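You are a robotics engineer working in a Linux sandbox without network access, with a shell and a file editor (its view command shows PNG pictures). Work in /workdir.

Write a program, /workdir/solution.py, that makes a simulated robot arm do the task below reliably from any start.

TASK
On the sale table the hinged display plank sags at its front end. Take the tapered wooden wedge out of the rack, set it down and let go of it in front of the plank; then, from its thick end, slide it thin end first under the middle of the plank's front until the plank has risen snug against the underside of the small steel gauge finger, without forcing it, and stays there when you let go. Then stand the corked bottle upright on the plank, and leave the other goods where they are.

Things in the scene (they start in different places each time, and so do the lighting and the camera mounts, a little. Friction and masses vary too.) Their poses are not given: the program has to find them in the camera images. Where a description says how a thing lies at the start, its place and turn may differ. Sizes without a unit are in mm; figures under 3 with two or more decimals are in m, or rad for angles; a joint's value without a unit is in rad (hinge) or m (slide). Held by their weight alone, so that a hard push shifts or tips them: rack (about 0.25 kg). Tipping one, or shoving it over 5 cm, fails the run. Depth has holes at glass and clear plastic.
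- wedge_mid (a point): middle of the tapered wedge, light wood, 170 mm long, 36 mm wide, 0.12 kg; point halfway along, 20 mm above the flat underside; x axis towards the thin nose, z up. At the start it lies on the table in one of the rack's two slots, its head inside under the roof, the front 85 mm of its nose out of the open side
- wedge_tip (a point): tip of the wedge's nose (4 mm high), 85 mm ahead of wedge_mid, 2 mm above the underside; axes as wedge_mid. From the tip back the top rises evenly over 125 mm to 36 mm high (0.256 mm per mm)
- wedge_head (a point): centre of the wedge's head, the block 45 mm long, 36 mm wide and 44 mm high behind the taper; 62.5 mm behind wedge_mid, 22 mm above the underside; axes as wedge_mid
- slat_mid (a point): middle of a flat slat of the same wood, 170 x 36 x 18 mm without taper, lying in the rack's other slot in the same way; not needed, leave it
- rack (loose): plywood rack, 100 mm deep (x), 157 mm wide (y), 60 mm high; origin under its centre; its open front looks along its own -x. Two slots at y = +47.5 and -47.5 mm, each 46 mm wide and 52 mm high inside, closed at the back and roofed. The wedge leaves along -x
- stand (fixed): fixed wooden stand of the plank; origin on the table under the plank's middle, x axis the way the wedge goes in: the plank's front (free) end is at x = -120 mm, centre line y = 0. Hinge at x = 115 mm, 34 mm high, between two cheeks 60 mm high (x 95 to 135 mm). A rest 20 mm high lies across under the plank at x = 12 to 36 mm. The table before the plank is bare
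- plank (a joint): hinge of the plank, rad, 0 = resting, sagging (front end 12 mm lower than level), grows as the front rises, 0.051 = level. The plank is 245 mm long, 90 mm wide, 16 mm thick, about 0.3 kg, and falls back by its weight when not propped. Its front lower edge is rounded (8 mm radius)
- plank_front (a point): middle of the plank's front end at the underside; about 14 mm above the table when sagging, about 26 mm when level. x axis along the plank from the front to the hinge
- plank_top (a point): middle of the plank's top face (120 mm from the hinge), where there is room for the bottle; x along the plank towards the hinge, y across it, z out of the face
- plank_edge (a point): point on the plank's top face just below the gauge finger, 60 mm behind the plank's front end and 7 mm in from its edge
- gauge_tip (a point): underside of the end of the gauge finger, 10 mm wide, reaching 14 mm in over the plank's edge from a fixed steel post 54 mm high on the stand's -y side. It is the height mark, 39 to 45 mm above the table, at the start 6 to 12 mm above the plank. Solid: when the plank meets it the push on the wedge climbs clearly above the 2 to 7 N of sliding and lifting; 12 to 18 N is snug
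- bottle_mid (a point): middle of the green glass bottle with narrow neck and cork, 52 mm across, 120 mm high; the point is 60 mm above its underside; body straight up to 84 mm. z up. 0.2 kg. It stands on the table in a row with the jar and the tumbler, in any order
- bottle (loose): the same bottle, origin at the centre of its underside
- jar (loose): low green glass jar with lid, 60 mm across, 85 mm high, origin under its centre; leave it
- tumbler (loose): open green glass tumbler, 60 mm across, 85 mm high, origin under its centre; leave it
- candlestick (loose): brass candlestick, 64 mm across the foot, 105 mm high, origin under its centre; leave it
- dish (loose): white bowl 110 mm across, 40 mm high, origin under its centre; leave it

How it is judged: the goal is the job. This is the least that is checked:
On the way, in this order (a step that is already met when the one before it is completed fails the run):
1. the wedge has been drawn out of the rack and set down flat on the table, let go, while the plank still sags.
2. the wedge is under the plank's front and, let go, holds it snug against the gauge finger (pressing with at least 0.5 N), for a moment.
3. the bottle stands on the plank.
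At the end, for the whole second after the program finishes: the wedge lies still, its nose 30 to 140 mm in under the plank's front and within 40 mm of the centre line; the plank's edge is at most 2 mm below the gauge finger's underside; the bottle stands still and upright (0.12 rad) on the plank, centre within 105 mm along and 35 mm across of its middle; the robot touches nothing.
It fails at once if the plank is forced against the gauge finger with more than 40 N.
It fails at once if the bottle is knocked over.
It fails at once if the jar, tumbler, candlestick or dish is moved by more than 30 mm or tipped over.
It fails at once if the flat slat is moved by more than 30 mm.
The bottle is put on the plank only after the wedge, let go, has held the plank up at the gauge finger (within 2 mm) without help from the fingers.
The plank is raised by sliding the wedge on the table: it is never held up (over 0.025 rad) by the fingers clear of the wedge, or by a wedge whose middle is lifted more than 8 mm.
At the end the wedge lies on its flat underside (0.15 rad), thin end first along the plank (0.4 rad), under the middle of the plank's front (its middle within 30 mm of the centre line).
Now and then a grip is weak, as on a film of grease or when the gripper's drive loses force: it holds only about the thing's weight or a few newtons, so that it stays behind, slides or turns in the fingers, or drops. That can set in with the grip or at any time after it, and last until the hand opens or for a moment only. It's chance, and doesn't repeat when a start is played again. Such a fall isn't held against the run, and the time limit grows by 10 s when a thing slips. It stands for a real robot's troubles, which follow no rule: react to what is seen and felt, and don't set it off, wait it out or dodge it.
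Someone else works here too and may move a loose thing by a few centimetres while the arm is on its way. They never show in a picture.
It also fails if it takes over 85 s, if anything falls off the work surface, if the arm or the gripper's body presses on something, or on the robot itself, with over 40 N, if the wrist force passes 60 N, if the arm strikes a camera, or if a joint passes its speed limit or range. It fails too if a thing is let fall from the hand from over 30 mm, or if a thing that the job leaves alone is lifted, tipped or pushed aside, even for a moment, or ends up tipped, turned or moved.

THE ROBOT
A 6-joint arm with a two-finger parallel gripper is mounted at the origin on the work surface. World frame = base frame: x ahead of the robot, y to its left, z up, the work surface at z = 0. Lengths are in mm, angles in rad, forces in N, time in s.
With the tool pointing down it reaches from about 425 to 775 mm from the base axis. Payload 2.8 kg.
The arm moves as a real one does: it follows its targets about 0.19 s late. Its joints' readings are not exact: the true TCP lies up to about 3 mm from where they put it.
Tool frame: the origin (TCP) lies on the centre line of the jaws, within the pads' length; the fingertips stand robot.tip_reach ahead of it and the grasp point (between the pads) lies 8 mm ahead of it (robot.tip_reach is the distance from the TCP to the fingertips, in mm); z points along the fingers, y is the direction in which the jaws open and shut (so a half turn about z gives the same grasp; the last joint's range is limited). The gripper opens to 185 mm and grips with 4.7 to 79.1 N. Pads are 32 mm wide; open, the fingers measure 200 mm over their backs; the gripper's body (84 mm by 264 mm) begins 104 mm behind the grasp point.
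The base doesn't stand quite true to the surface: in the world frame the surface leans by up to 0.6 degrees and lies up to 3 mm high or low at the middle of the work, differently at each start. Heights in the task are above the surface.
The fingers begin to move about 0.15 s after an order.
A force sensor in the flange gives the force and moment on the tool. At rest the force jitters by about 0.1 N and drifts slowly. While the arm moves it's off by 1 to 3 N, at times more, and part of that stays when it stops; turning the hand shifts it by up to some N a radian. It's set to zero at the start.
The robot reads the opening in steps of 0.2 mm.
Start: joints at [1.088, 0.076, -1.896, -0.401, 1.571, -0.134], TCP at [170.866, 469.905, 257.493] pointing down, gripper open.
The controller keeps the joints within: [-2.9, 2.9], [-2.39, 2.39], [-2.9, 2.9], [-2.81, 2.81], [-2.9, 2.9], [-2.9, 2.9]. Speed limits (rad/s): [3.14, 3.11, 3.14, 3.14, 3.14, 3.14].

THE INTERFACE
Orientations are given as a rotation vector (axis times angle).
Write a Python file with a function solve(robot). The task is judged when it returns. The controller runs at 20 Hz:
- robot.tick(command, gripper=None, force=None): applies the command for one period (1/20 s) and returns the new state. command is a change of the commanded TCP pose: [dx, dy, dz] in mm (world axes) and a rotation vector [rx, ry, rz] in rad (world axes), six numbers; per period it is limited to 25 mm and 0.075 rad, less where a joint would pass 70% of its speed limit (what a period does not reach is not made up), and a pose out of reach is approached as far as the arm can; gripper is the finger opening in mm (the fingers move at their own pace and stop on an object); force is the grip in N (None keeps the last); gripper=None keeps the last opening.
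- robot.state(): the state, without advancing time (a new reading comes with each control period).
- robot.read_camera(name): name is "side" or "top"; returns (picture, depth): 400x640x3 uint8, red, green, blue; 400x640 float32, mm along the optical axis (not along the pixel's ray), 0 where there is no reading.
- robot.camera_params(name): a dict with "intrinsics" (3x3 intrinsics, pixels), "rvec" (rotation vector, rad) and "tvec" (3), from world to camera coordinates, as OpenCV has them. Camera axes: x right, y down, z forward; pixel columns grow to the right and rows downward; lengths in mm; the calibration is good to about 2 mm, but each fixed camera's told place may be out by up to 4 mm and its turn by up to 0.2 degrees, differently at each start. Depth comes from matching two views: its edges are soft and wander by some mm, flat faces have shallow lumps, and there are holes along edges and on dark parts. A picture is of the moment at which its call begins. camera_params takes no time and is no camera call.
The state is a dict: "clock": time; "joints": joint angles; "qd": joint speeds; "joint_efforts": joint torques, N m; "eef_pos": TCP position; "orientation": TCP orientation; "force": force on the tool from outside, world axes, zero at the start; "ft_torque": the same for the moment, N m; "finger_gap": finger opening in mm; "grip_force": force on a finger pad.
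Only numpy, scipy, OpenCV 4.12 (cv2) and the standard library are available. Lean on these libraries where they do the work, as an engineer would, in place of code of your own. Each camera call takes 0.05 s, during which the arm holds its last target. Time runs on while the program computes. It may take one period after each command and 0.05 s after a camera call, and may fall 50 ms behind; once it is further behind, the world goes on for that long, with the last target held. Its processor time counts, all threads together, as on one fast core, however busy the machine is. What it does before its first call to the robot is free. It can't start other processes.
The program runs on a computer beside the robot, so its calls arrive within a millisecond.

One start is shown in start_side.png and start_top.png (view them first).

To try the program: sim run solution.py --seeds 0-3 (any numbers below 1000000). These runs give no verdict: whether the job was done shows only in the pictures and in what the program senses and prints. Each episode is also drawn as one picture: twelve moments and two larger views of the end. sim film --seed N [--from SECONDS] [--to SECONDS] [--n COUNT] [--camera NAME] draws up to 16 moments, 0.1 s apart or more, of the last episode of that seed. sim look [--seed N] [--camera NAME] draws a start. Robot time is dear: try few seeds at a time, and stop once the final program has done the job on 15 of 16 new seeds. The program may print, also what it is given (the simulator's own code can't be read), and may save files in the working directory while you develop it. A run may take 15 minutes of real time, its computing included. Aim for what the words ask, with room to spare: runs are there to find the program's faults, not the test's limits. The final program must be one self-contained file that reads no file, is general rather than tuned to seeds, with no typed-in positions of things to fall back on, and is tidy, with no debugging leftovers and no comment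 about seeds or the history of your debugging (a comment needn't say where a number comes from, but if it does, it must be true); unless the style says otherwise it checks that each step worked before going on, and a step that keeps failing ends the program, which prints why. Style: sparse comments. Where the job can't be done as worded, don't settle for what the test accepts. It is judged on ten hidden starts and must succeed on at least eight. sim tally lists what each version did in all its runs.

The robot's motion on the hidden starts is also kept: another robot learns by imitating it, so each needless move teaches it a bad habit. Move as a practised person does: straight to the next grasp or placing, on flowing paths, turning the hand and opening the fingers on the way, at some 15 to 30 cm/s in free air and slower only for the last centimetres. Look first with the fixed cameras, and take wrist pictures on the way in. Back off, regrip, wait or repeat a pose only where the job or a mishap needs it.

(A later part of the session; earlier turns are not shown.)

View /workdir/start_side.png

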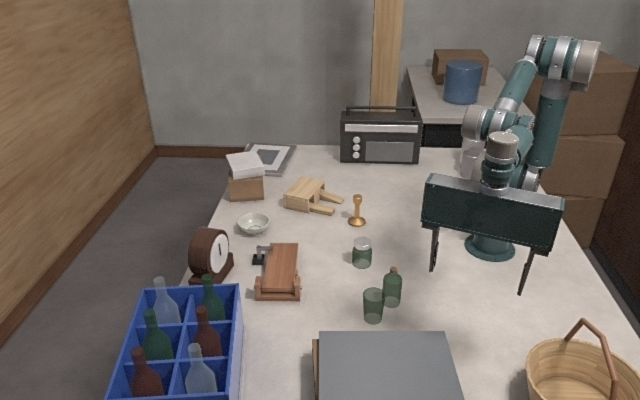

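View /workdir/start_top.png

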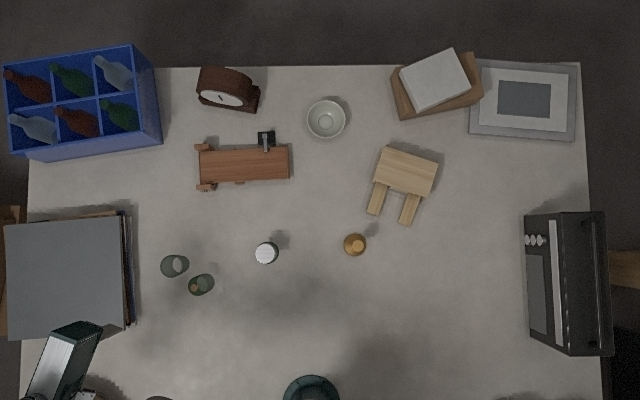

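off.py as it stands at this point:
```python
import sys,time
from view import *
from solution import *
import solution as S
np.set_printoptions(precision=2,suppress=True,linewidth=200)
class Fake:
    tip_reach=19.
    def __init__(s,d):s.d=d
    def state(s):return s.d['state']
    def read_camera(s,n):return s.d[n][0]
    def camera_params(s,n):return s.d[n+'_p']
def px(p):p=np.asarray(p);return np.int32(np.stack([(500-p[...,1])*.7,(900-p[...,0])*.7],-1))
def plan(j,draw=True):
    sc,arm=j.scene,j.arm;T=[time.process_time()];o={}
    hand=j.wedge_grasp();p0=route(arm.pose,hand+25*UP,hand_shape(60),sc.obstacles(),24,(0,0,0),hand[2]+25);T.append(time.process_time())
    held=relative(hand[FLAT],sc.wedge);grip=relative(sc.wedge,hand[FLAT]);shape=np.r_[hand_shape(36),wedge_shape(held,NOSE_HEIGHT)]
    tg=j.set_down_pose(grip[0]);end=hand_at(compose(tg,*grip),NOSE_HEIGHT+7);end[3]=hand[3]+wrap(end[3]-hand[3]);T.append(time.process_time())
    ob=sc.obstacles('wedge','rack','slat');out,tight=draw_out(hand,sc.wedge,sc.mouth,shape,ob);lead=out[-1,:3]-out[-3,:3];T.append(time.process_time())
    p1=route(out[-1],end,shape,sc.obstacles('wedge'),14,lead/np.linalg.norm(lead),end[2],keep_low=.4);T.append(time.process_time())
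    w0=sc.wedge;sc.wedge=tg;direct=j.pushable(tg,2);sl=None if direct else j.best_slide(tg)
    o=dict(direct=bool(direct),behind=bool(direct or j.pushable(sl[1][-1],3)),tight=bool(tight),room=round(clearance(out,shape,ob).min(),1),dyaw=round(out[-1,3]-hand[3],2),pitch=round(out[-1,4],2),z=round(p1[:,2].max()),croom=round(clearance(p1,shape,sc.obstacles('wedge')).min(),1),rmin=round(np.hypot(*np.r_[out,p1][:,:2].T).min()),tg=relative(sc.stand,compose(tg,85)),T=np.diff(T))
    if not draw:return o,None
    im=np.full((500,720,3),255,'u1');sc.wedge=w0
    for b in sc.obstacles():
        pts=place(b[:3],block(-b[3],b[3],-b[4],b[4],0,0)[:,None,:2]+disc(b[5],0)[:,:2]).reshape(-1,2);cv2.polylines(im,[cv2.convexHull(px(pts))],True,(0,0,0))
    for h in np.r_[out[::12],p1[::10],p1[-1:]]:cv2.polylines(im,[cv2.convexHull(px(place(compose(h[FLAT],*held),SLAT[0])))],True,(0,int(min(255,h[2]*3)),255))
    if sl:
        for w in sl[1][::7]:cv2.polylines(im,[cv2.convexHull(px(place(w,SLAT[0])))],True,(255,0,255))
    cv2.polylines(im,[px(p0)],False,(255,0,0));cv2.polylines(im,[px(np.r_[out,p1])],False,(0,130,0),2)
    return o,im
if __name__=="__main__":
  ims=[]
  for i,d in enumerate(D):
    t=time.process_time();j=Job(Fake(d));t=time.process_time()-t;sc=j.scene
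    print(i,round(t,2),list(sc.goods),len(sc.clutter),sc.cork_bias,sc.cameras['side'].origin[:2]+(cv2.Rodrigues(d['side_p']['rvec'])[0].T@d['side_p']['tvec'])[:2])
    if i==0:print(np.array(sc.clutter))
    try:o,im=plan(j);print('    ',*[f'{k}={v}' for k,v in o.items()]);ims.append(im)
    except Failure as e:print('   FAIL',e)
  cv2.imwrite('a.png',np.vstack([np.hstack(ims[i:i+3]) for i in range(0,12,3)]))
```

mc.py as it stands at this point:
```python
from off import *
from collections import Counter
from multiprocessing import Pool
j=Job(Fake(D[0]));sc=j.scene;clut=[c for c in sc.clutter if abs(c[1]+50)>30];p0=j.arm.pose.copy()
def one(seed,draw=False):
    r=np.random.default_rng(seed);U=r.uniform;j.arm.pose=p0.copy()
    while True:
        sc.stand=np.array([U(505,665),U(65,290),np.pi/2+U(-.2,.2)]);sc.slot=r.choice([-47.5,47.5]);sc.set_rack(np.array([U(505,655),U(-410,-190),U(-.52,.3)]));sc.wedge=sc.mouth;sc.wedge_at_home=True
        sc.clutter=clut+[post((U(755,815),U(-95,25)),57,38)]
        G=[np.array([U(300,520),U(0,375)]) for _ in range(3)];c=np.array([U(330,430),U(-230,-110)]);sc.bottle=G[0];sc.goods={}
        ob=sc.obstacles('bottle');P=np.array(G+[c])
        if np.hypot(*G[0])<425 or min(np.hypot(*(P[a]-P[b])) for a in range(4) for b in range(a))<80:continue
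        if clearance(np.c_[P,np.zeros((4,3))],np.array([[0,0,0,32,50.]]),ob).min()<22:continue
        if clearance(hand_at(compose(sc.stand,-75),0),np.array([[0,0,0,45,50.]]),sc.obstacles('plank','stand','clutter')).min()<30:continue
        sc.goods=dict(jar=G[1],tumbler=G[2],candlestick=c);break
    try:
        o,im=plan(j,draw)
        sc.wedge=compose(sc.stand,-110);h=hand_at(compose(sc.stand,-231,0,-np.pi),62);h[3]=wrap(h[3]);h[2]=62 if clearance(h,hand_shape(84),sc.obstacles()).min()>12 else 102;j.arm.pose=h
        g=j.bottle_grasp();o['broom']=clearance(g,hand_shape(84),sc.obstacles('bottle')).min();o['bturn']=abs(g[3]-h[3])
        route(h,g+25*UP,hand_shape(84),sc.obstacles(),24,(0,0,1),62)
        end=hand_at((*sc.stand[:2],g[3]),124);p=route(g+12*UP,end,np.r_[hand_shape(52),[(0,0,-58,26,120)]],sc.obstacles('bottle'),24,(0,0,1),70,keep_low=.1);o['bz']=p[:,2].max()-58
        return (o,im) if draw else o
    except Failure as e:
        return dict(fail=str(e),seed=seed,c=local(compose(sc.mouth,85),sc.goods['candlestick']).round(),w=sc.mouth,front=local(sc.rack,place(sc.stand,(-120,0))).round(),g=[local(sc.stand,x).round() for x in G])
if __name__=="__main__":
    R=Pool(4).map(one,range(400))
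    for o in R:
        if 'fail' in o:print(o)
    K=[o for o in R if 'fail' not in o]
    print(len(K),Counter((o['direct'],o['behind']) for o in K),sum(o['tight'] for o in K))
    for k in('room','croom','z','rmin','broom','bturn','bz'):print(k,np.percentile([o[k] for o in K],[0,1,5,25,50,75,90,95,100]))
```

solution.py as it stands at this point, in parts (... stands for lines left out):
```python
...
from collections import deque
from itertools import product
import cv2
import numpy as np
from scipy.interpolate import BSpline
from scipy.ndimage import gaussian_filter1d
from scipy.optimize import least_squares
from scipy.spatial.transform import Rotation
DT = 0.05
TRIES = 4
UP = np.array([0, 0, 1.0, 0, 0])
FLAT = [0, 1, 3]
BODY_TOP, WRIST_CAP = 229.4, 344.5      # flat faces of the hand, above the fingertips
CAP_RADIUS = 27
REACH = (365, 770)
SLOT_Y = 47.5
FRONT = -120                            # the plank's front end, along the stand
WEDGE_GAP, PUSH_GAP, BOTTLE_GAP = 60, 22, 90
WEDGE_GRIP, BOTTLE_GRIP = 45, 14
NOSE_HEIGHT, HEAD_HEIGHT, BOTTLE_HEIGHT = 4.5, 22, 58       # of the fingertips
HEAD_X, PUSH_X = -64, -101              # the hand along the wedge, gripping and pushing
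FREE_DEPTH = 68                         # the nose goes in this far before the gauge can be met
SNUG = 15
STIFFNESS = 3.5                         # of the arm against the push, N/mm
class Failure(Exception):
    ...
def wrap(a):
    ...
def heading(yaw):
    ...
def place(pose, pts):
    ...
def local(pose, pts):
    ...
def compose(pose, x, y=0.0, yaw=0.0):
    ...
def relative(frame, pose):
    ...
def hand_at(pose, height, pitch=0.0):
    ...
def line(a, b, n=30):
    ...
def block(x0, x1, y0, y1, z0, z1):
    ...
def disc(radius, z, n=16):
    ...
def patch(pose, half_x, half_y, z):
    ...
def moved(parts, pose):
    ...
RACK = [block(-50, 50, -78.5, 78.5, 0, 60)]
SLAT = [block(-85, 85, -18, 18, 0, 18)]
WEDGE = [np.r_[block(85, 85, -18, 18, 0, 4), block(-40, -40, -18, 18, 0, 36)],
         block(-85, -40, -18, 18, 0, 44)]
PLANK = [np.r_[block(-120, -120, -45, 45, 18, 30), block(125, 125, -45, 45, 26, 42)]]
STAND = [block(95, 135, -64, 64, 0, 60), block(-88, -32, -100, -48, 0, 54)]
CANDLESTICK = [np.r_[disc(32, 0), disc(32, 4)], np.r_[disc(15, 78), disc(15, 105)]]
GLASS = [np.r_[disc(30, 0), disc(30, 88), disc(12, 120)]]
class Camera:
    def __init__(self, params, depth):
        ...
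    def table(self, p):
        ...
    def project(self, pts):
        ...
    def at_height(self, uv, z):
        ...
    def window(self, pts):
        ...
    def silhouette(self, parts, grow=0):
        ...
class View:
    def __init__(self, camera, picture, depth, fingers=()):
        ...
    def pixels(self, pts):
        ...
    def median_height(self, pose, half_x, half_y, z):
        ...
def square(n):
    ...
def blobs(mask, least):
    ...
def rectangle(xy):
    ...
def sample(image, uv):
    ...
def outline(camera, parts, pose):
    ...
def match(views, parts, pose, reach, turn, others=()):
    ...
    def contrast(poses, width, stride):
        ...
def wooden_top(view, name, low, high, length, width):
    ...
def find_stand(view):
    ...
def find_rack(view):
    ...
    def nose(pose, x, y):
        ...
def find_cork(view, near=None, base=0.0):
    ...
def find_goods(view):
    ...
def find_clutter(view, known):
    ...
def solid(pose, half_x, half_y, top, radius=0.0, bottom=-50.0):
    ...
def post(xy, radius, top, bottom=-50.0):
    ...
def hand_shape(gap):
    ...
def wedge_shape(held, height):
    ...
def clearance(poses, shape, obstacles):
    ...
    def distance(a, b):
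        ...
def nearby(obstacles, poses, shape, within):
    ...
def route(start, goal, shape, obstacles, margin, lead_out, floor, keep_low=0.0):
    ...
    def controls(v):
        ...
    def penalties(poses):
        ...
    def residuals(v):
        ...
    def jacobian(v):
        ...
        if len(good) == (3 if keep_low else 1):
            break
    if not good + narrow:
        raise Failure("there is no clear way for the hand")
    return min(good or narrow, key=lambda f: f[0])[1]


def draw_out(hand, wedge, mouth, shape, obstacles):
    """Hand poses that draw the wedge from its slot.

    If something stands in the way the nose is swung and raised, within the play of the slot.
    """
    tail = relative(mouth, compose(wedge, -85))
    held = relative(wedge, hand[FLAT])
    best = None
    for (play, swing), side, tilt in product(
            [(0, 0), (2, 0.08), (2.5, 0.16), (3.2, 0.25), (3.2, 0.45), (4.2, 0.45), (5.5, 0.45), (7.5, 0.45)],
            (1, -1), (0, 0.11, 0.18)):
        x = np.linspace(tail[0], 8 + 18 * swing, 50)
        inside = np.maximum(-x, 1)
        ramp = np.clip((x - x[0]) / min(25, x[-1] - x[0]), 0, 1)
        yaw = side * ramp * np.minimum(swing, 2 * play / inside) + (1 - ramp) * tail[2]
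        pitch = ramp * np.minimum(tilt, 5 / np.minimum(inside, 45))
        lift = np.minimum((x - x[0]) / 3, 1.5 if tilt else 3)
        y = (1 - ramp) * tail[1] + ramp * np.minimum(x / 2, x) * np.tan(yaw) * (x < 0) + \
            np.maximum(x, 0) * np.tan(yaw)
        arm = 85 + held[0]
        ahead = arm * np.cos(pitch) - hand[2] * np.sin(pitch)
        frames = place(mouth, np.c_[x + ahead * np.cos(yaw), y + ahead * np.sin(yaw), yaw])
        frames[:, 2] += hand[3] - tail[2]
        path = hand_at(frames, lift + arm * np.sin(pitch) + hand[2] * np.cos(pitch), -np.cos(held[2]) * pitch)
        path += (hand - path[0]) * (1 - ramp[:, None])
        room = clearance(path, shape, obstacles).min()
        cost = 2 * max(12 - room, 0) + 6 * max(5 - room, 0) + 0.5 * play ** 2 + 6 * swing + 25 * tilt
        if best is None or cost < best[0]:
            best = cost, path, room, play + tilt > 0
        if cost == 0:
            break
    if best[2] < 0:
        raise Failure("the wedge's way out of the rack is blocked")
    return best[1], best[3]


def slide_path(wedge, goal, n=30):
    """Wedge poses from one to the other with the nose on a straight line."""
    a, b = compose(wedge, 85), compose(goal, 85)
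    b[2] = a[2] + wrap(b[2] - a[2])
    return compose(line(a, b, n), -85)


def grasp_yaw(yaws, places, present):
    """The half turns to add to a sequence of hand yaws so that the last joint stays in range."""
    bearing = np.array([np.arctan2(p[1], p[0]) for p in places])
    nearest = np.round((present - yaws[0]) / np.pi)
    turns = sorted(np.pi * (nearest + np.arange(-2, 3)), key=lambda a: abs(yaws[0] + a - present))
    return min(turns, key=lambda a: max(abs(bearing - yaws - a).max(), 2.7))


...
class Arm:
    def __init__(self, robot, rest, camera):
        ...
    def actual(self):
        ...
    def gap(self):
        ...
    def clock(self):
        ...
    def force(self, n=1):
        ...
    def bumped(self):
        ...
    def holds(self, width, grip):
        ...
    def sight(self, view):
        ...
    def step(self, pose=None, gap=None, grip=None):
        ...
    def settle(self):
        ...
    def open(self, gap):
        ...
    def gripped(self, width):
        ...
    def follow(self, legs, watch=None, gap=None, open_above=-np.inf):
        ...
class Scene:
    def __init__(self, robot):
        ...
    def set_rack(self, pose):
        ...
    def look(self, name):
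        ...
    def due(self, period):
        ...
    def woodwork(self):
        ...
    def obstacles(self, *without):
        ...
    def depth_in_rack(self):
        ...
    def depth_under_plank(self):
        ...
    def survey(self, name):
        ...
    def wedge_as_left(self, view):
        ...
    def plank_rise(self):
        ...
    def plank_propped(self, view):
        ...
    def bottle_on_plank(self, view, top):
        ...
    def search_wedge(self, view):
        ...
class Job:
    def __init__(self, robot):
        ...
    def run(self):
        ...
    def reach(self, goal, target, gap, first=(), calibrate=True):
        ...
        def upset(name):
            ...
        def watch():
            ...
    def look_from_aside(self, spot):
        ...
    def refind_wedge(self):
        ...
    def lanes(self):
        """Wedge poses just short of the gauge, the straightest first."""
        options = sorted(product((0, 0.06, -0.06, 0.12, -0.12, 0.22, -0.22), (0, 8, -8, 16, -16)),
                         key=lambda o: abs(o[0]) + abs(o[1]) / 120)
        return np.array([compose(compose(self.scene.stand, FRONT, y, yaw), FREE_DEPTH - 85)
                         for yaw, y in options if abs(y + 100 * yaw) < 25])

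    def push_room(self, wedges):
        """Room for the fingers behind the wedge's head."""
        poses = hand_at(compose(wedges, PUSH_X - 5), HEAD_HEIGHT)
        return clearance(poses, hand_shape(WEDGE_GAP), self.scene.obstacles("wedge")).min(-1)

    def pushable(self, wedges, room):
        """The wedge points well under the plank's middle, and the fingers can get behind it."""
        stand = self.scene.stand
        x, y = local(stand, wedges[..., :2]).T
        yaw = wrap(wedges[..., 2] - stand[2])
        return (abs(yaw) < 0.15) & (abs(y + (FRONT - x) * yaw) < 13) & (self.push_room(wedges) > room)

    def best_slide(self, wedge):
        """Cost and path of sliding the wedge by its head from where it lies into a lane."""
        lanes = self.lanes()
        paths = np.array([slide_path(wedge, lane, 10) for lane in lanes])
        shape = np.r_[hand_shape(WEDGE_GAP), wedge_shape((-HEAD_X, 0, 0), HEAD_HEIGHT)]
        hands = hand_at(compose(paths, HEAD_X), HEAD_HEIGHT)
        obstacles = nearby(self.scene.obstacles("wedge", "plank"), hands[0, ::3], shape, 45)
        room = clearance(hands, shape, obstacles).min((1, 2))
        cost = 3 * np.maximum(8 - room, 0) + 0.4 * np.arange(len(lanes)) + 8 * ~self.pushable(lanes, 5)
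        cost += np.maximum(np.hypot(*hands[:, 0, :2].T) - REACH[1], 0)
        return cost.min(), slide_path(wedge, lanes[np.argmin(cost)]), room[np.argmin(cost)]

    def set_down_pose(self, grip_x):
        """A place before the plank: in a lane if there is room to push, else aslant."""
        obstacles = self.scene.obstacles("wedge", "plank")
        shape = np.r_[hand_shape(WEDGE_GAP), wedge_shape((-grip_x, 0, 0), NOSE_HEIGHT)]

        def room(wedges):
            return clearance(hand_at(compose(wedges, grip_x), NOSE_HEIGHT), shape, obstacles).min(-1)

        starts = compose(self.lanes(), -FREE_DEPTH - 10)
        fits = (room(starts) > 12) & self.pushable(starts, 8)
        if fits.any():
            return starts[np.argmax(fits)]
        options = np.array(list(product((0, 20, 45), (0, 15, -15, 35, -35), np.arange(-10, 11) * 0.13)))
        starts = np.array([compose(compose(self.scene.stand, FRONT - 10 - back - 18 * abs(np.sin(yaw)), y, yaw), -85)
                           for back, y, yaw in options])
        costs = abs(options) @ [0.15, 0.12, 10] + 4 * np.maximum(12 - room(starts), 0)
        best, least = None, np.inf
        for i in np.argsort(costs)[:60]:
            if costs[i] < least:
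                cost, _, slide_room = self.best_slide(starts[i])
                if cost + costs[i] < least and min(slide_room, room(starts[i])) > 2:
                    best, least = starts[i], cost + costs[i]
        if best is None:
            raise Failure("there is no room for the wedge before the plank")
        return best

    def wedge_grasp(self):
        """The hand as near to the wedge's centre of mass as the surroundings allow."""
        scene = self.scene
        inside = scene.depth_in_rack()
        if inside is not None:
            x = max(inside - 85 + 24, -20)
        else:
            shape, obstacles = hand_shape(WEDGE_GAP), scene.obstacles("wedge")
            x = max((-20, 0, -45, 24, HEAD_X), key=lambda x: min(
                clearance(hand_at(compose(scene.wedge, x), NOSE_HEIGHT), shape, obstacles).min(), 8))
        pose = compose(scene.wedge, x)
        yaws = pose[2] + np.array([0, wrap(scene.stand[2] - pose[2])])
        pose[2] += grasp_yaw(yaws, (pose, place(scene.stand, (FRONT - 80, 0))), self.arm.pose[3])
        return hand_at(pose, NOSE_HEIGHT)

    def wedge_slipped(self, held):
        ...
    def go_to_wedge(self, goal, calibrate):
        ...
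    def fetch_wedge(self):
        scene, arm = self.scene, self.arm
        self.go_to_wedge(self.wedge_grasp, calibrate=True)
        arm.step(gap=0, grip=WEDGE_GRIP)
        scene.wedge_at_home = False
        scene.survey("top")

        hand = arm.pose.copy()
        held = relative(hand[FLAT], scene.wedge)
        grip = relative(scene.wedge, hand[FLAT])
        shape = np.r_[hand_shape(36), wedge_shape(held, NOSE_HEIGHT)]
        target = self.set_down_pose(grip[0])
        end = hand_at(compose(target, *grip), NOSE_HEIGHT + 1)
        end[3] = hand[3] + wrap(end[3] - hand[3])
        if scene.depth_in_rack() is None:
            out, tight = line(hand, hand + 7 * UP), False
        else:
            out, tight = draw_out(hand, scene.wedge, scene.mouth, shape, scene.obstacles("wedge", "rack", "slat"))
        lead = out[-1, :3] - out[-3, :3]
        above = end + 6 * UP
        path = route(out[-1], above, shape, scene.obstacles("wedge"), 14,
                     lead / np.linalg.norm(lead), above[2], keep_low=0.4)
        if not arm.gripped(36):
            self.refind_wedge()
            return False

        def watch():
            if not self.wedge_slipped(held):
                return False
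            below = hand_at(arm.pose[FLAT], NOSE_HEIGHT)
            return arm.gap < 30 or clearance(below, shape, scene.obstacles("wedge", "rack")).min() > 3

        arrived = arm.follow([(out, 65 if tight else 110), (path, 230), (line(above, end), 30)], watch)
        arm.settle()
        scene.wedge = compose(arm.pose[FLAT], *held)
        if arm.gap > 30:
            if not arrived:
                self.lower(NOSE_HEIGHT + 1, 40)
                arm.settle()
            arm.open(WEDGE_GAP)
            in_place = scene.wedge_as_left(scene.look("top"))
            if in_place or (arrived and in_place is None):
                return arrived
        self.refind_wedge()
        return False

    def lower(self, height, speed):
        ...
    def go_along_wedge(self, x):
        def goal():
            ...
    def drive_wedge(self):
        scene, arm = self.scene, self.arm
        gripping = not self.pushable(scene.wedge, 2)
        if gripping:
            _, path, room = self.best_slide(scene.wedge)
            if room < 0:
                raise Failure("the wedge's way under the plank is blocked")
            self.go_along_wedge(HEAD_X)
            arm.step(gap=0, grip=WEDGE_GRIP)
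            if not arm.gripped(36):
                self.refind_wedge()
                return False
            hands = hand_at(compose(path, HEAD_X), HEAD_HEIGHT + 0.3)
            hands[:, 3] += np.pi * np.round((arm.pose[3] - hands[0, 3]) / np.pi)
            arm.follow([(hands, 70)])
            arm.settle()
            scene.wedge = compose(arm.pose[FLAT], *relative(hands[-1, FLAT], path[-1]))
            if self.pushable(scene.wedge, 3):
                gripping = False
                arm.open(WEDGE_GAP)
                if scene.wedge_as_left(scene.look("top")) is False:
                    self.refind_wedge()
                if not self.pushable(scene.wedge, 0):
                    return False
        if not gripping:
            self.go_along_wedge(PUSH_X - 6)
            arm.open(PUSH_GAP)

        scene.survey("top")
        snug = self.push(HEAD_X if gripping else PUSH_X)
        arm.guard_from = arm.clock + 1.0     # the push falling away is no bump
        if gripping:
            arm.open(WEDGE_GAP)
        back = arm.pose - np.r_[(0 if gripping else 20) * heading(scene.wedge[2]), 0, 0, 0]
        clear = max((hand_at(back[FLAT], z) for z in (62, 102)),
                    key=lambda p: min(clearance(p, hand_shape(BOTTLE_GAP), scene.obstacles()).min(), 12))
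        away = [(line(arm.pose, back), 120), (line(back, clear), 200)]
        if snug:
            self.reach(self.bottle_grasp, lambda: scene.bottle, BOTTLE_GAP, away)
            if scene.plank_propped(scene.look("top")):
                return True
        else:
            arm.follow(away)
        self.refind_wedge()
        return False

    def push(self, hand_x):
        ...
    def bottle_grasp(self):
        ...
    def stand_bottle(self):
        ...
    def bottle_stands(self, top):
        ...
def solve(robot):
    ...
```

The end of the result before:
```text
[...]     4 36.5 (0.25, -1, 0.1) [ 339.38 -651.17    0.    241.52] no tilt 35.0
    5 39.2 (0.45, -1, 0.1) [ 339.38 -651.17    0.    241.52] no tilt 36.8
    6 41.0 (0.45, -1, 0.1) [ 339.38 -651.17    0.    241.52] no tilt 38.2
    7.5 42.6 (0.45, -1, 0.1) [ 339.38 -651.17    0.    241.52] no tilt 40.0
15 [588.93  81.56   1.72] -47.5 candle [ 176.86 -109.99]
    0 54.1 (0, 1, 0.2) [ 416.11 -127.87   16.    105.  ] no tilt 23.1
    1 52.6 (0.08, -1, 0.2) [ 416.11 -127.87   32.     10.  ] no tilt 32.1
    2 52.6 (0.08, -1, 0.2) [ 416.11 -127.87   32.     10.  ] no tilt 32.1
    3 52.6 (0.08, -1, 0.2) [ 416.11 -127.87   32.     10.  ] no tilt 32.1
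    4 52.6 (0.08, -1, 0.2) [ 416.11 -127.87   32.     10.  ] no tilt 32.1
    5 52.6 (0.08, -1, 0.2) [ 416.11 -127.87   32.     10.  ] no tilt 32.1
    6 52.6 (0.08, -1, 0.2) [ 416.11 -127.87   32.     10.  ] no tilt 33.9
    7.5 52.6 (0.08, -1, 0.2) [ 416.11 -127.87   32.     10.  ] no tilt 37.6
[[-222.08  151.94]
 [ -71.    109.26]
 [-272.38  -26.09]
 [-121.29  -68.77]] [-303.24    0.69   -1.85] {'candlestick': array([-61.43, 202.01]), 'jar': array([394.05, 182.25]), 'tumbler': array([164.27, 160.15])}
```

```bash
cd /workdir && cp solution.py v14.bak && cat ed.py && python3 - <<'E'
from ed import *
between('def draw_out(','def grasp_yaw(','''def draw_path(hand, wedge, mouth, play=0, swing=0, tilt=0):
    """Hand poses that draw the wedge from its slot.

    The nose swings and tilts up to the given angles as far as the slot allows, using that much of its side play.
    """
    tail = relative(mouth, compose(wedge, -85))
    held = relative(wedge, hand[FLAT])
    x = np.linspace(tail[0], 8 + 18 * abs(swing) + 22 * tilt, 50)
    inside = np.maximum(-x, 1)
    ramp, late = (np.clip((x - x[0] - delay) / min(25, x[-1] - x[0]), 0, 1) for delay in (0, 10))
    swung = np.sign(swing) * np.minimum(abs(swing), np.arctan(2 * play / inside))
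    y = np.maximum(x / 2, x) * np.tan(swung) - 18 * np.sign(swing) * (1 - np.cos(swung))
    y, yaw = ramp * y + (1 - ramp) * tail[1], ramp * swung + (1 - ramp) * tail[2]
    pitch = late * np.minimum(tilt, 4 / np.minimum(inside + 18 * abs(np.sin(yaw)), 45))
    lift = np.minimum((x - x[0]) / 3, 3) - 2 * late * (tilt > 0)
    arm = 85 + held[0]
    ahead = arm * np.cos(pitch) - hand[2] * np.sin(pitch)
    frames = place(mouth, np.c_[x + ahead * np.cos(yaw), y + ahead * np.sin(yaw), yaw])
    frames[:, 2] += hand[3] - tail[2]
    path = hand_at(frames, lift + arm * np.sin(pitch) + hand[2] * np.cos(pitch), -np.cos(held[2]) * pitch)
    return path + (hand - path[0]) * (1 - ramp[:, None])


def draw_out(hand, wedge, mouth, shape, obstacles):
    """The way out of the slot: its poses, its speed, and whether it gets the wedge right out."""
    straight = draw_path(hand, wedge, mouth)
    room = clearance(straight, shape, obstacles).min(1)
    if room.min() > 10:
        return straight, 110, True
    options = []
    for (play, swing), side, tilt in product(
            [(0, 0), (1, 0.08), (1, 0.16), (2, 0.25), (3, 0.25), (3, 0.45), (4, 0.45), (5, 0.45), (6, 0.45)],
            (1, -1), (0, 0.1, 0.2)):
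        path = draw_path(hand, wedge, mouth, play, side * swing, tilt)
        least = clearance(path, shape, obstacles).min()
        cost = 2 * max(10 - least, 0) + 6 * max(4 - least, 0)
        options.append((cost + 0.6 * play ** 2 + 8 * max(play - 3, 0) + 6 * swing + 15 * tilt, least, path))
    cost, least, path = min(options, key=lambda o: o[0])

    # If it is only the hand that lacks room, it can draw part of the way and take a new hold.
    part = straight[:np.argmax(room <= 10)]
    if cost > 15 and len(part) > 10 and clearance(straight, shape[shape[:, 2] < 0], obstacles).min() > 5:
        return part, 110, False
    if least < 0:
        raise Failure("the wedge's way out of the rack is blocked")
    return path, 65, True


def slide_path(wedge, goal, lag, n=30):
    """Wedge poses from one to the other with the nose on a straight line; a lag over 1 delays the turn."""
    a, b = compose(wedge, 85), compose(goal, 85)
    noses = line(a, b, n)
    noses[:, 2] = a[2] + wrap(b[2] - a[2]) * np.linspace(0, 1, n) ** lag
    return compose(noses, -85)


''')
between('    def push_room(','    def pushable(','''    def push_room(self, wedges):
        """Room for the fingers to close behind the wedge's head."""
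        poses = hand_at(compose(wedges, PUSH_X - 5), HEAD_HEIGHT)
        shape = np.vstack([hand_shape(gap) for gap in (WEDGE_GAP, PUSH_GAP)])
        return clearance(poses, shape, self.scene.obstacles("wedge")).min(-1)

''')
between('    def best_slide(','    def set_down_pose(','''    def best_slide(self, wedge):
        """Cost, path and room of sliding the wedge by its head from where it lies into a lane."""
        scene, lanes = self.scene, self.lanes()
        ways = list(product(lanes, (1, 3)))
        paths = np.array([slide_path(wedge, *way, 12) for way in ways])
        hands = hand_at(compose(paths, HEAD_X), HEAD_HEIGHT)
        shape = np.r_[hand_shape(36), wedge_shape((-HEAD_X, 0, 0), HEAD_HEIGHT)]
        obstacles = nearby(scene.obstacles("wedge", "plank"), hands[0, ::3], shape, 60)
        room = np.minimum(clearance(hands, shape, obstacles).min((1, 2)),
                          clearance(hands[:, 0], hand_shape(WEDGE_GAP), obstacles).min())
        x, y, _ = np.moveaxis(local(scene.stand, place(paths, patch((-35, 0, 0), 36, 18, 0)[::12])), -1, 0)
        room[np.any((x > FRONT) & (abs(y) < 45), axis=(1, 2))] = -10      # too thick to go under yet
        cost = 3 * np.maximum(8 - room, 0) + 0.2 * np.arange(len(ways)) + 8 * ~self.pushable(paths[:, -1], 5)
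        cost += np.maximum(np.hypot(*hands[:, 0, :2].T) - REACH[1], 0)
        best = np.argmin(cost)
        return cost[best], slide_path(wedge, *ways[best]), room[best]

''')
rep('place(paths, patch((-35, 0, 0), 36, 18, 0)[::12])','place(paths, flanks)')
rep('''        x, y, _ = np.moveaxis(local(scene.stand, place(paths, flanks)), -1, 0)
''','''        flanks = list(product(range(-40, 10, 12), (-18, 18)))
        x, y = np.moveaxis(local(scene.stand, place(paths, flanks)), -1, 0)
''')
rep('x = max(inside - 85 + 24, -20)','x = max(inside - 85 + 24, -40)')
between('''        target = self.set_down_pose(grip[0])
''','''        if not arm.gripped(36):
            self.refind_wedge()
            return False

        def watch''','''        out, speed, whole = line(hand, hand + 7 * UP), 110, True
        if scene.depth_in_rack() is not None:
            out, speed, whole = draw_out(hand, scene.wedge, scene.mouth, shape,
                                         scene.obstacles("wedge", "rack", "slat"))
        if whole:
            end = hand_at(compose(self.set_down_pose(grip[0]), *grip), NOSE_HEIGHT + 1)
            end[3] = hand[3] + wrap(end[3] - hand[3])
            lead = out[-1, :3] - out[-3, :3]
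            above = end + 6 * UP
            path = route(out[-1], above, shape, scene.obstacles("wedge"), 14,
                         lead / np.linalg.norm(lead), above[2], keep_low=0.4)
            legs = [(out, speed), (path, 230), (line(above, end), 30)]
        else:
            out[:, 2] = np.minimum(out[:, 2], NOSE_HEIGHT + 1)
            legs = [(out, speed)]
''')
rep("arm.follow([(out, 65 if tight else 110), (path, 230), (line(above, end), 30)], watch)","arm.follow(legs, watch)")
rep("                return arrived\n","                return arrived and whole\n")
save()
s=open('off.py').read()
s=s.replace("out,tight=draw_out(hand,sc.wedge,sc.mouth,shape,ob);lead","""out,tight,whole=draw_out(hand,sc.wedge,sc.mouth,shape,ob);tight=tight<100
    if not whole:
        w=compose(out[-1,FLAT],*held);sc.wedge=w;o['n']=1;r=plan(j,draw);r[0]['regrip']=r[0].get('regrip',0)+1;return r
    lead""")
s=s.replace("for i in range(0,12,3)","for i in range(0,15,3)").replace("ims[i:i+3]","ims[::-1][i:i+3]")
open('off.py','w').write(s)
E
python3 off.py | grep -v '^ \[\|^\[\['
```

```text
s=open('solution.py').read()
def rep(a,b):
    global s
    assert s.count(a)==1,(a,s.count(a)); s=s.replace(a,b)
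def between(a,b,new):
    global s
    i=s.index(a);j=s.index(b,i);s=s[:i]+new+s[j:]
def save():open('solution.py','w').write(s)
0 0.54 ['jar', 'candlestick', 'tumbler'] 8 [-4.14 -6.84] [5.47 3.41]
     direct=True behind=True tight=False room=16.5 dyaw=0.0 pitch=0.0 z=37 croom=8.0 rmin=455 tg=[-130.    0.    0.] T=[0.04 0.02 0.   1.26]
1 0.54 ['jar', 'candlestick', 'tumbler'] 6 [  2.27 -12.22] [-0.98 12.27]
     direct=True behind=True tight=False room=16.5 dyaw=0.0 pitch=0.0 z=28 croom=8.0 rmin=429 tg=[-130.    0.    0.] T=[0.16 0.01 0.   0.99]
2 0.43 ['jar', 'candlestick', 'tumbler'] 8 [ 0.99 -5.7 ] [ 2.06 -3.09]
     direct=True behind=True tight=False room=27.9 dyaw=0.0 pitch=0.0 z=29 croom=8.0 rmin=535 tg=[-129.98   -0.6     0.06] T=[0.03 0.01 0.   0.88]
3 0.45 ['jar', 'candlestick', 'tumbler'] 9 [-3.27 -8.69] [-1.8  -0.82]
     direct=True behind=True tight=False room=16.5 dyaw=0.0 pitch=0.0 z=38 croom=8.0 rmin=453 tg=[-130.    0.    0.] T=[0.03 0.02 0.   0.88]
4 0.43 ['jar', 'candlestick', 'tumbler'] 8 [  2.36 -13.87] [-6.71  1.85]
     direct=False behind=True tight=True room=13.4 dyaw=0.25 pitch=0.0 z=29 croom=8.7 rmin=424 tg=[-140.89   -0.      0.65] T=[0.16 0.3  0.13 0.74]
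5 0.38 ['jar', 'candlestick', 'tumbler'] 8 [ 1.88 -3.17] [-5.47 -1.76]
     direct=True behind=True tight=False room=30.8 dyaw=0.0 pitch=0.0 z=37 croom=8.0 rmin=428 tg=[-130.    0.    0.] T=[0.07 0.01 0.   0.86]
6 0.41 ['jar', 'candlestick', 'tumbler'] 7 [ 2.35 -0.82] [-0.26 -8.17]
     direct=True behind=True tight=True room=5.8 dyaw=0.45 pitch=0.1 z=46 croom=10.0 rmin=455 tg=[-130.   -0.    0.] T=[0.03 0.01 0.21 0.89]
7 0.43 ['jar', 'candlestick', 'tumbler'] 7 [-1.32 -8.57] [ 0.56 -3.76]
   FAIL the wedge's way out of the rack is blocked
8 0.28 ['candlestick', 'jar', 'tumbler'] 8 [ 0.7  -8.55] [-3.75 -1.85]
     direct=True behind=True tight=True room=15.3 dyaw=0.25 pitch=0.2 z=51 croom=10.0 rmin=524 tg=[-130.    0.    0.] T=[0.06 0.01 0.22 0.71]
9 0.42 ['jar', 'candlestick', 'tumbler'] 8 [  0.21 -11.1 ] [2.26 4.22]
     direct=True behind=True tight=False room=16.3 dyaw=0.0 pitch=0.0 z=18 croom=8.0 rmin=475 tg=[-130.    0.    0.] T=[0.05 0.01 0.   0.7 ]
10 0.43 ['jar', 'candlestick', 'tumbler'] 11 [ 0.17 -7.11] [ 0.   -2.27]
     direct=False behind=True tight=False room=63.2 dyaw=0.0 pitch=0.0 z=13 croom=8.0 rmin=509 tg=[-138.94    0.     -0.52] T=[0.04 0.19 0.01 0.62]
11 0.4 ['jar', 'candlestick', 'tumbler'] 9 [  2.19 -13.43] [-8.97  0.21]
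     direct=False behind=True tight=True room=10.9 dyaw=0.16 pitch=0.2 z=54 croom=10.4 rmin=441 tg=[-132.33   15.     -0.13] T=[0.05 0.18 0.23 0.47]
12 0.4 ['jar', 'candlestick', 'tumbler'] 9 [-0.39 -9.67] [ 5.  -1.8]
     direct=True behind=True tight=False room=22.3 dyaw=0.0 pitch=0.0 z=38 croom=8.0 rmin=501 tg=[-130.    0.    0.] T=[0.03 0.01 0.   0.94]
13 0.43 ['jar', 'candlestick', 'tumbler'] 9 [  1.62 -15.59] [-7.06  7.02]
     direct=True behind=True tight=True room=16.7 dyaw=-0.08 pitch=0.0 z=37 croom=8.2 rmin=528 tg=[-130.   -0.    0.] T=[0.91 0.   0.24 0.74]
14 0.43 ['jar', 'candlestick', 'tumbler'] 8 [-0.58 -9.94] [-1.55 10.  ]
     direct=False behind=True tight=False room=93.0 dyaw=0.0 pitch=0.0 z=14 croom=8.0 rmin=522 tg=[-130.    0.    0.] T=[0.02 0.13 0.   0.45]
15 0.42 ['candlestick', 'jar', 'tumbler'] 9 [-1.23 -8.65] [1.24 1.03]
     direct=False behind=False tight=False room=23.1 dyaw=0.0 pitch=0.0 z=82 croom=8.0 rmin=506 tg=[-145.52    0.      1.04] T=[0.05 0.68 0.   0.84]
```

```bash
cd /workdir && python3 - <<'E'
from off import *
j=Job(Fake(D[7]));sc=j.scene;hand=j.wedge_grasp();held=relative(hand[FLAT],sc.wedge);shape=np.r_[hand_shape(36),wedge_shape(held,NOSE_HEIGHT)]
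ob=sc.obstacles('wedge','rack','slat');p=draw_path(hand,sc.wedge,sc.mouth);print(sc.rack,hand,np.array(sc.clutter));print(clearance(p,shape,ob).min(1))
for pit in(.2,.4,-.2,-.4):
    q=p.copy();q[:,4]=pit;print(pit,clearance(q,hand_shape(36),ob).min(1)[::7])
cv2.imwrite('a.png',np.hstack([cv2.resize(D[7][c][0][0][:,:,::-1],None,fx=1.5,fy=1.5) for c in('top','side')]))
E
```

View /workdir/a.png

```text
[ 556.53 -408.73    0.29] [ 499.11 -475.32    4.5     0.29    0.  ] [[ 866.32 -381.41    0.21   65.48  130.9     0.    -50.    134.97]
 [ 780.45  579.02    0.16   84.47  160.27    0.    -50.    151.1 ]
 [ 857.06  217.22    1.47   79.93   40.13    0.    -50.    173.08]
 [ 820.2   -69.71    0.      0.      0.     57.53  -50.     37.78]
 [ 786.22 -573.4     1.36   34.47   27.39    0.    -50.     23.08]
 [ 364.86  634.27    0.1   150.66  149.72    0.    -50.     90.57]
 [ 344.16 -660.02    0.05  165.25   62.03    0.    -50.    241.13]]
[ -1.06  -2.88  -4.69  -6.48  -8.25 -10.   -11.72 -13.39 -15.   -16.51 -17.9  -19.1  -20.02 -21.5  -23.35 -25.19 -26.42 -26.87 -27.31 -27.76 -28.2  -28.65 -29.09 -29.53 -29.98 -30.42 -30.87 -31.31
 -31.75 -32.2  -32.64 -33.09 -33.53 -33.98 -34.42 -34.86 -35.31 -35.75 -36.2  -36.64 -37.09 -37.53 -37.97 -38.42 -38.86 -39.31 -39.75 -40.19 -40.64 -41.08]
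0.2 [ 21.12   8.04  -4.81 -16.61 -26.35 -29.46 -32.57 -35.68]
0.4 [ 42.7   29.5   16.36   3.33  -9.32 -19.7  -27.18 -30.29]
-0.2 [-19.97 -27.62 -30.73 -33.84 -36.95 -40.06 -43.17 -46.28]
-0.4 [-29.3  -32.41 -35.52 -38.63 -41.74 -44.85 -47.96 -51.07]
```

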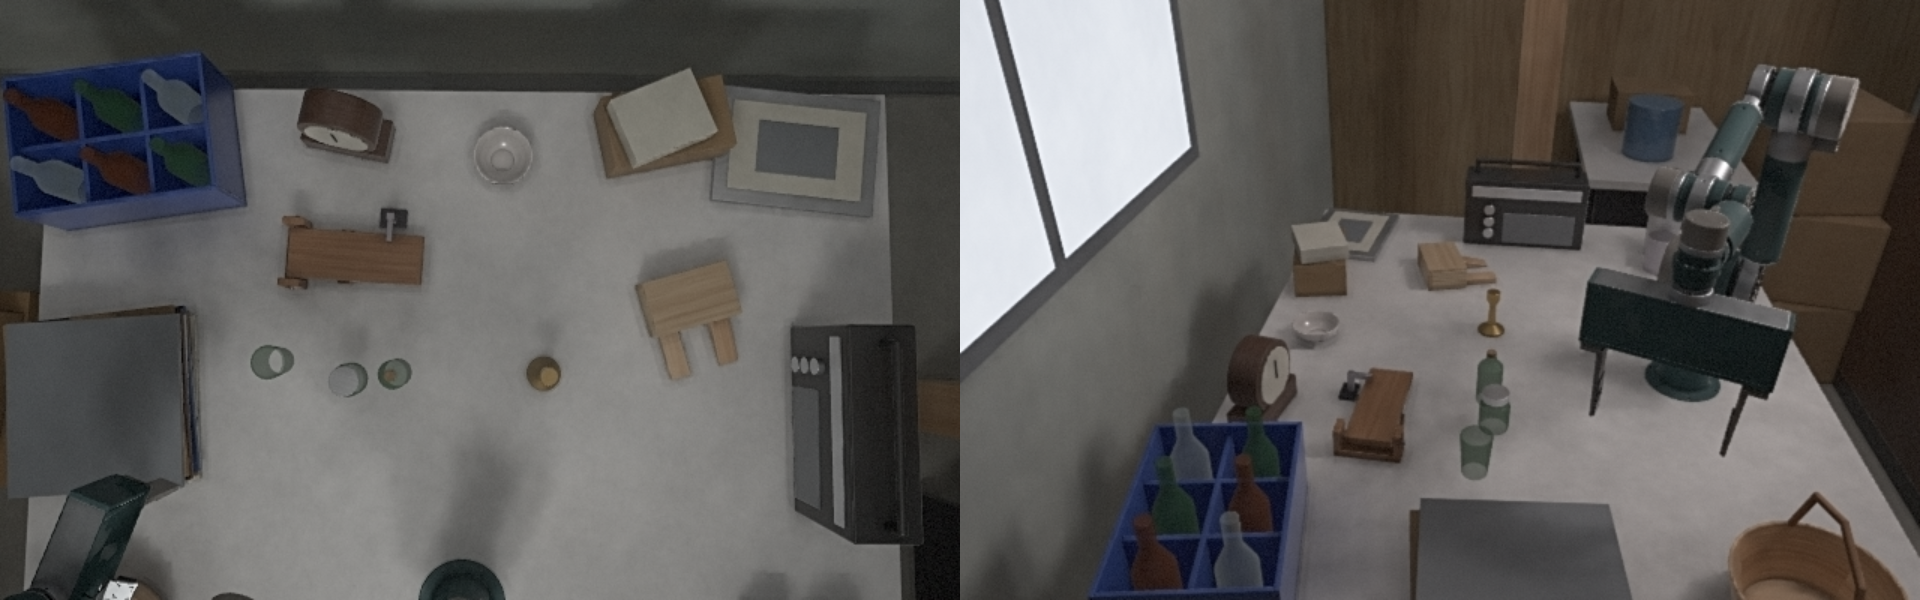

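```bash
cd /workdir && sed -i "s/    for k in('room'/    print('regrip',[(o['regrip'],o['room']) for o in K if 'regrip' in o])\n    for k in('room'/" mc.py && time python3 mc.py
```

```text
{'fail': "the wedge's way out of the rack is blocked", 'seed': 13, 'c': array([ -45., -357.]), 'w': array([ 517.35, -452.7 ,    3.41]), 'front': array([140., 443.]), 'g': [array([-32., 129.]), array([-10., 269.]), array([ 66., 143.])]}
{'fail': 'there is no room for the wedge before the plank', 'seed': 16, 'c': array([ 169., -131.]), 'w': array([ 589.96, -245.34,    3.13]), 'front': array([ 14., 179.]), 'g': [array([170., 150.]), array([-58., 205.]), array([ 69., 114.])]}
{'fail': "the wedge's way out of the rack is blocked", 'seed': 58, 'c': array([  97., -268.]), 'w': array([ 535.96, -457.56,    3.18]), 'front': array([ 67., 453.]), 'g': [array([-127.,  147.]), array([-180.,  225.]), array([-59., 255.])]}
{'fail': 'there is no room for the wedge before the plank', 'seed': 61, 'c': array([83., 11.]), 'w': array([ 587.62, -159.02,    3.33]), 'front': array([ -1., 151.]), 'g': [array([ 91., 160.]), array([-95., 170.]), array([128., 344.])]}
{'fail': 'there is no clear way for the hand', 'seed': 93, 'c': array([ -15., -285.]), 'w': array([ 569.37, -456.88,    3.42]), 'front': array([181., 432.]), 'g': [array([174., 358.]), array([-133.,  141.]), array([129., 212.])]}
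{'fail': 'there is no room for the wedge before the plank', 'seed': 153, 'c': array([  4., -88.]), 'w': array([ 502.47, -210.39,    3.29]), 'front': array([ 19., 345.]), 'g': [array([ 39., 148.]), array([-190.,   15.]), array([-154.,  151.])]}
{'fail': 'there is no room for the wedge before the plank', 'seed': 266, 'c': array([81.,  5.]), 'w': array([ 570.63, -146.36,    3.1 ]), 'front': array([  9., 149.]), 'g': [array([325., 237.]), array([206., 183.]), array([-16., 282.])]}
{'fail': 'there is no room for the wedge before the plank', 'seed': 292, 'c': array([85., 62.]), 'w': array([ 551.58, -159.56,    2.94]), 'front': array([-28., 165.]), 'g': [array([257., 145.]), array([-19., 170.]), array([161., 230.])]}
{'fail': 'there is no room for the wedge before the plank', 'seed': 370, 'c': array([ 55., 139.]), 'w': array([ 542.08, -132.05,    2.77]), 'front': array([-17., 153.]), 'g': [array([229., 202.]), array([257., 100.]), array([ 97., 192.])]}
{'fail': 'there is no room for the wedge before the plank', 'seed': 389, 'c': array([ 124., -146.]), 'w': array([ 581.72, -269.49,    3.09]), 'front': array([-13., 171.]), 'g': [array([ 46., 173.]), array([ 96., 244.]), array([227., 246.])]}
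390 Counter({(True, True): 296, (False, True): 75, (False, False): 19}) 73
regrip []
room [  0.1    3.67  10.35  16.5   28.05  51.2   68.19  77.1  107.1 ]
croom [ 5.2  8.   8.   8.   8.   8.   8.5 10.  11.2]
z [ 12.   12.   13.   15.   37.   40.   79.   84.1 131. ]
rmin [390.   412.45 434.45 472.25 494.   518.75 538.   550.   587.  ]
broom [ 15.73  21.21  23.19  26.34  44.92  70.13  98.05 108.85 141.35]
bturn [0.   0.   0.   0.02 0.04 0.16 0.82 1.03 1.9 ]
bz [ 68.6   69.14  69.39  70.67  71.63  72.13  84.84  88.23 123.42]

real	17m31.324s
user	67m1.726s
sys	1m57.511s
```

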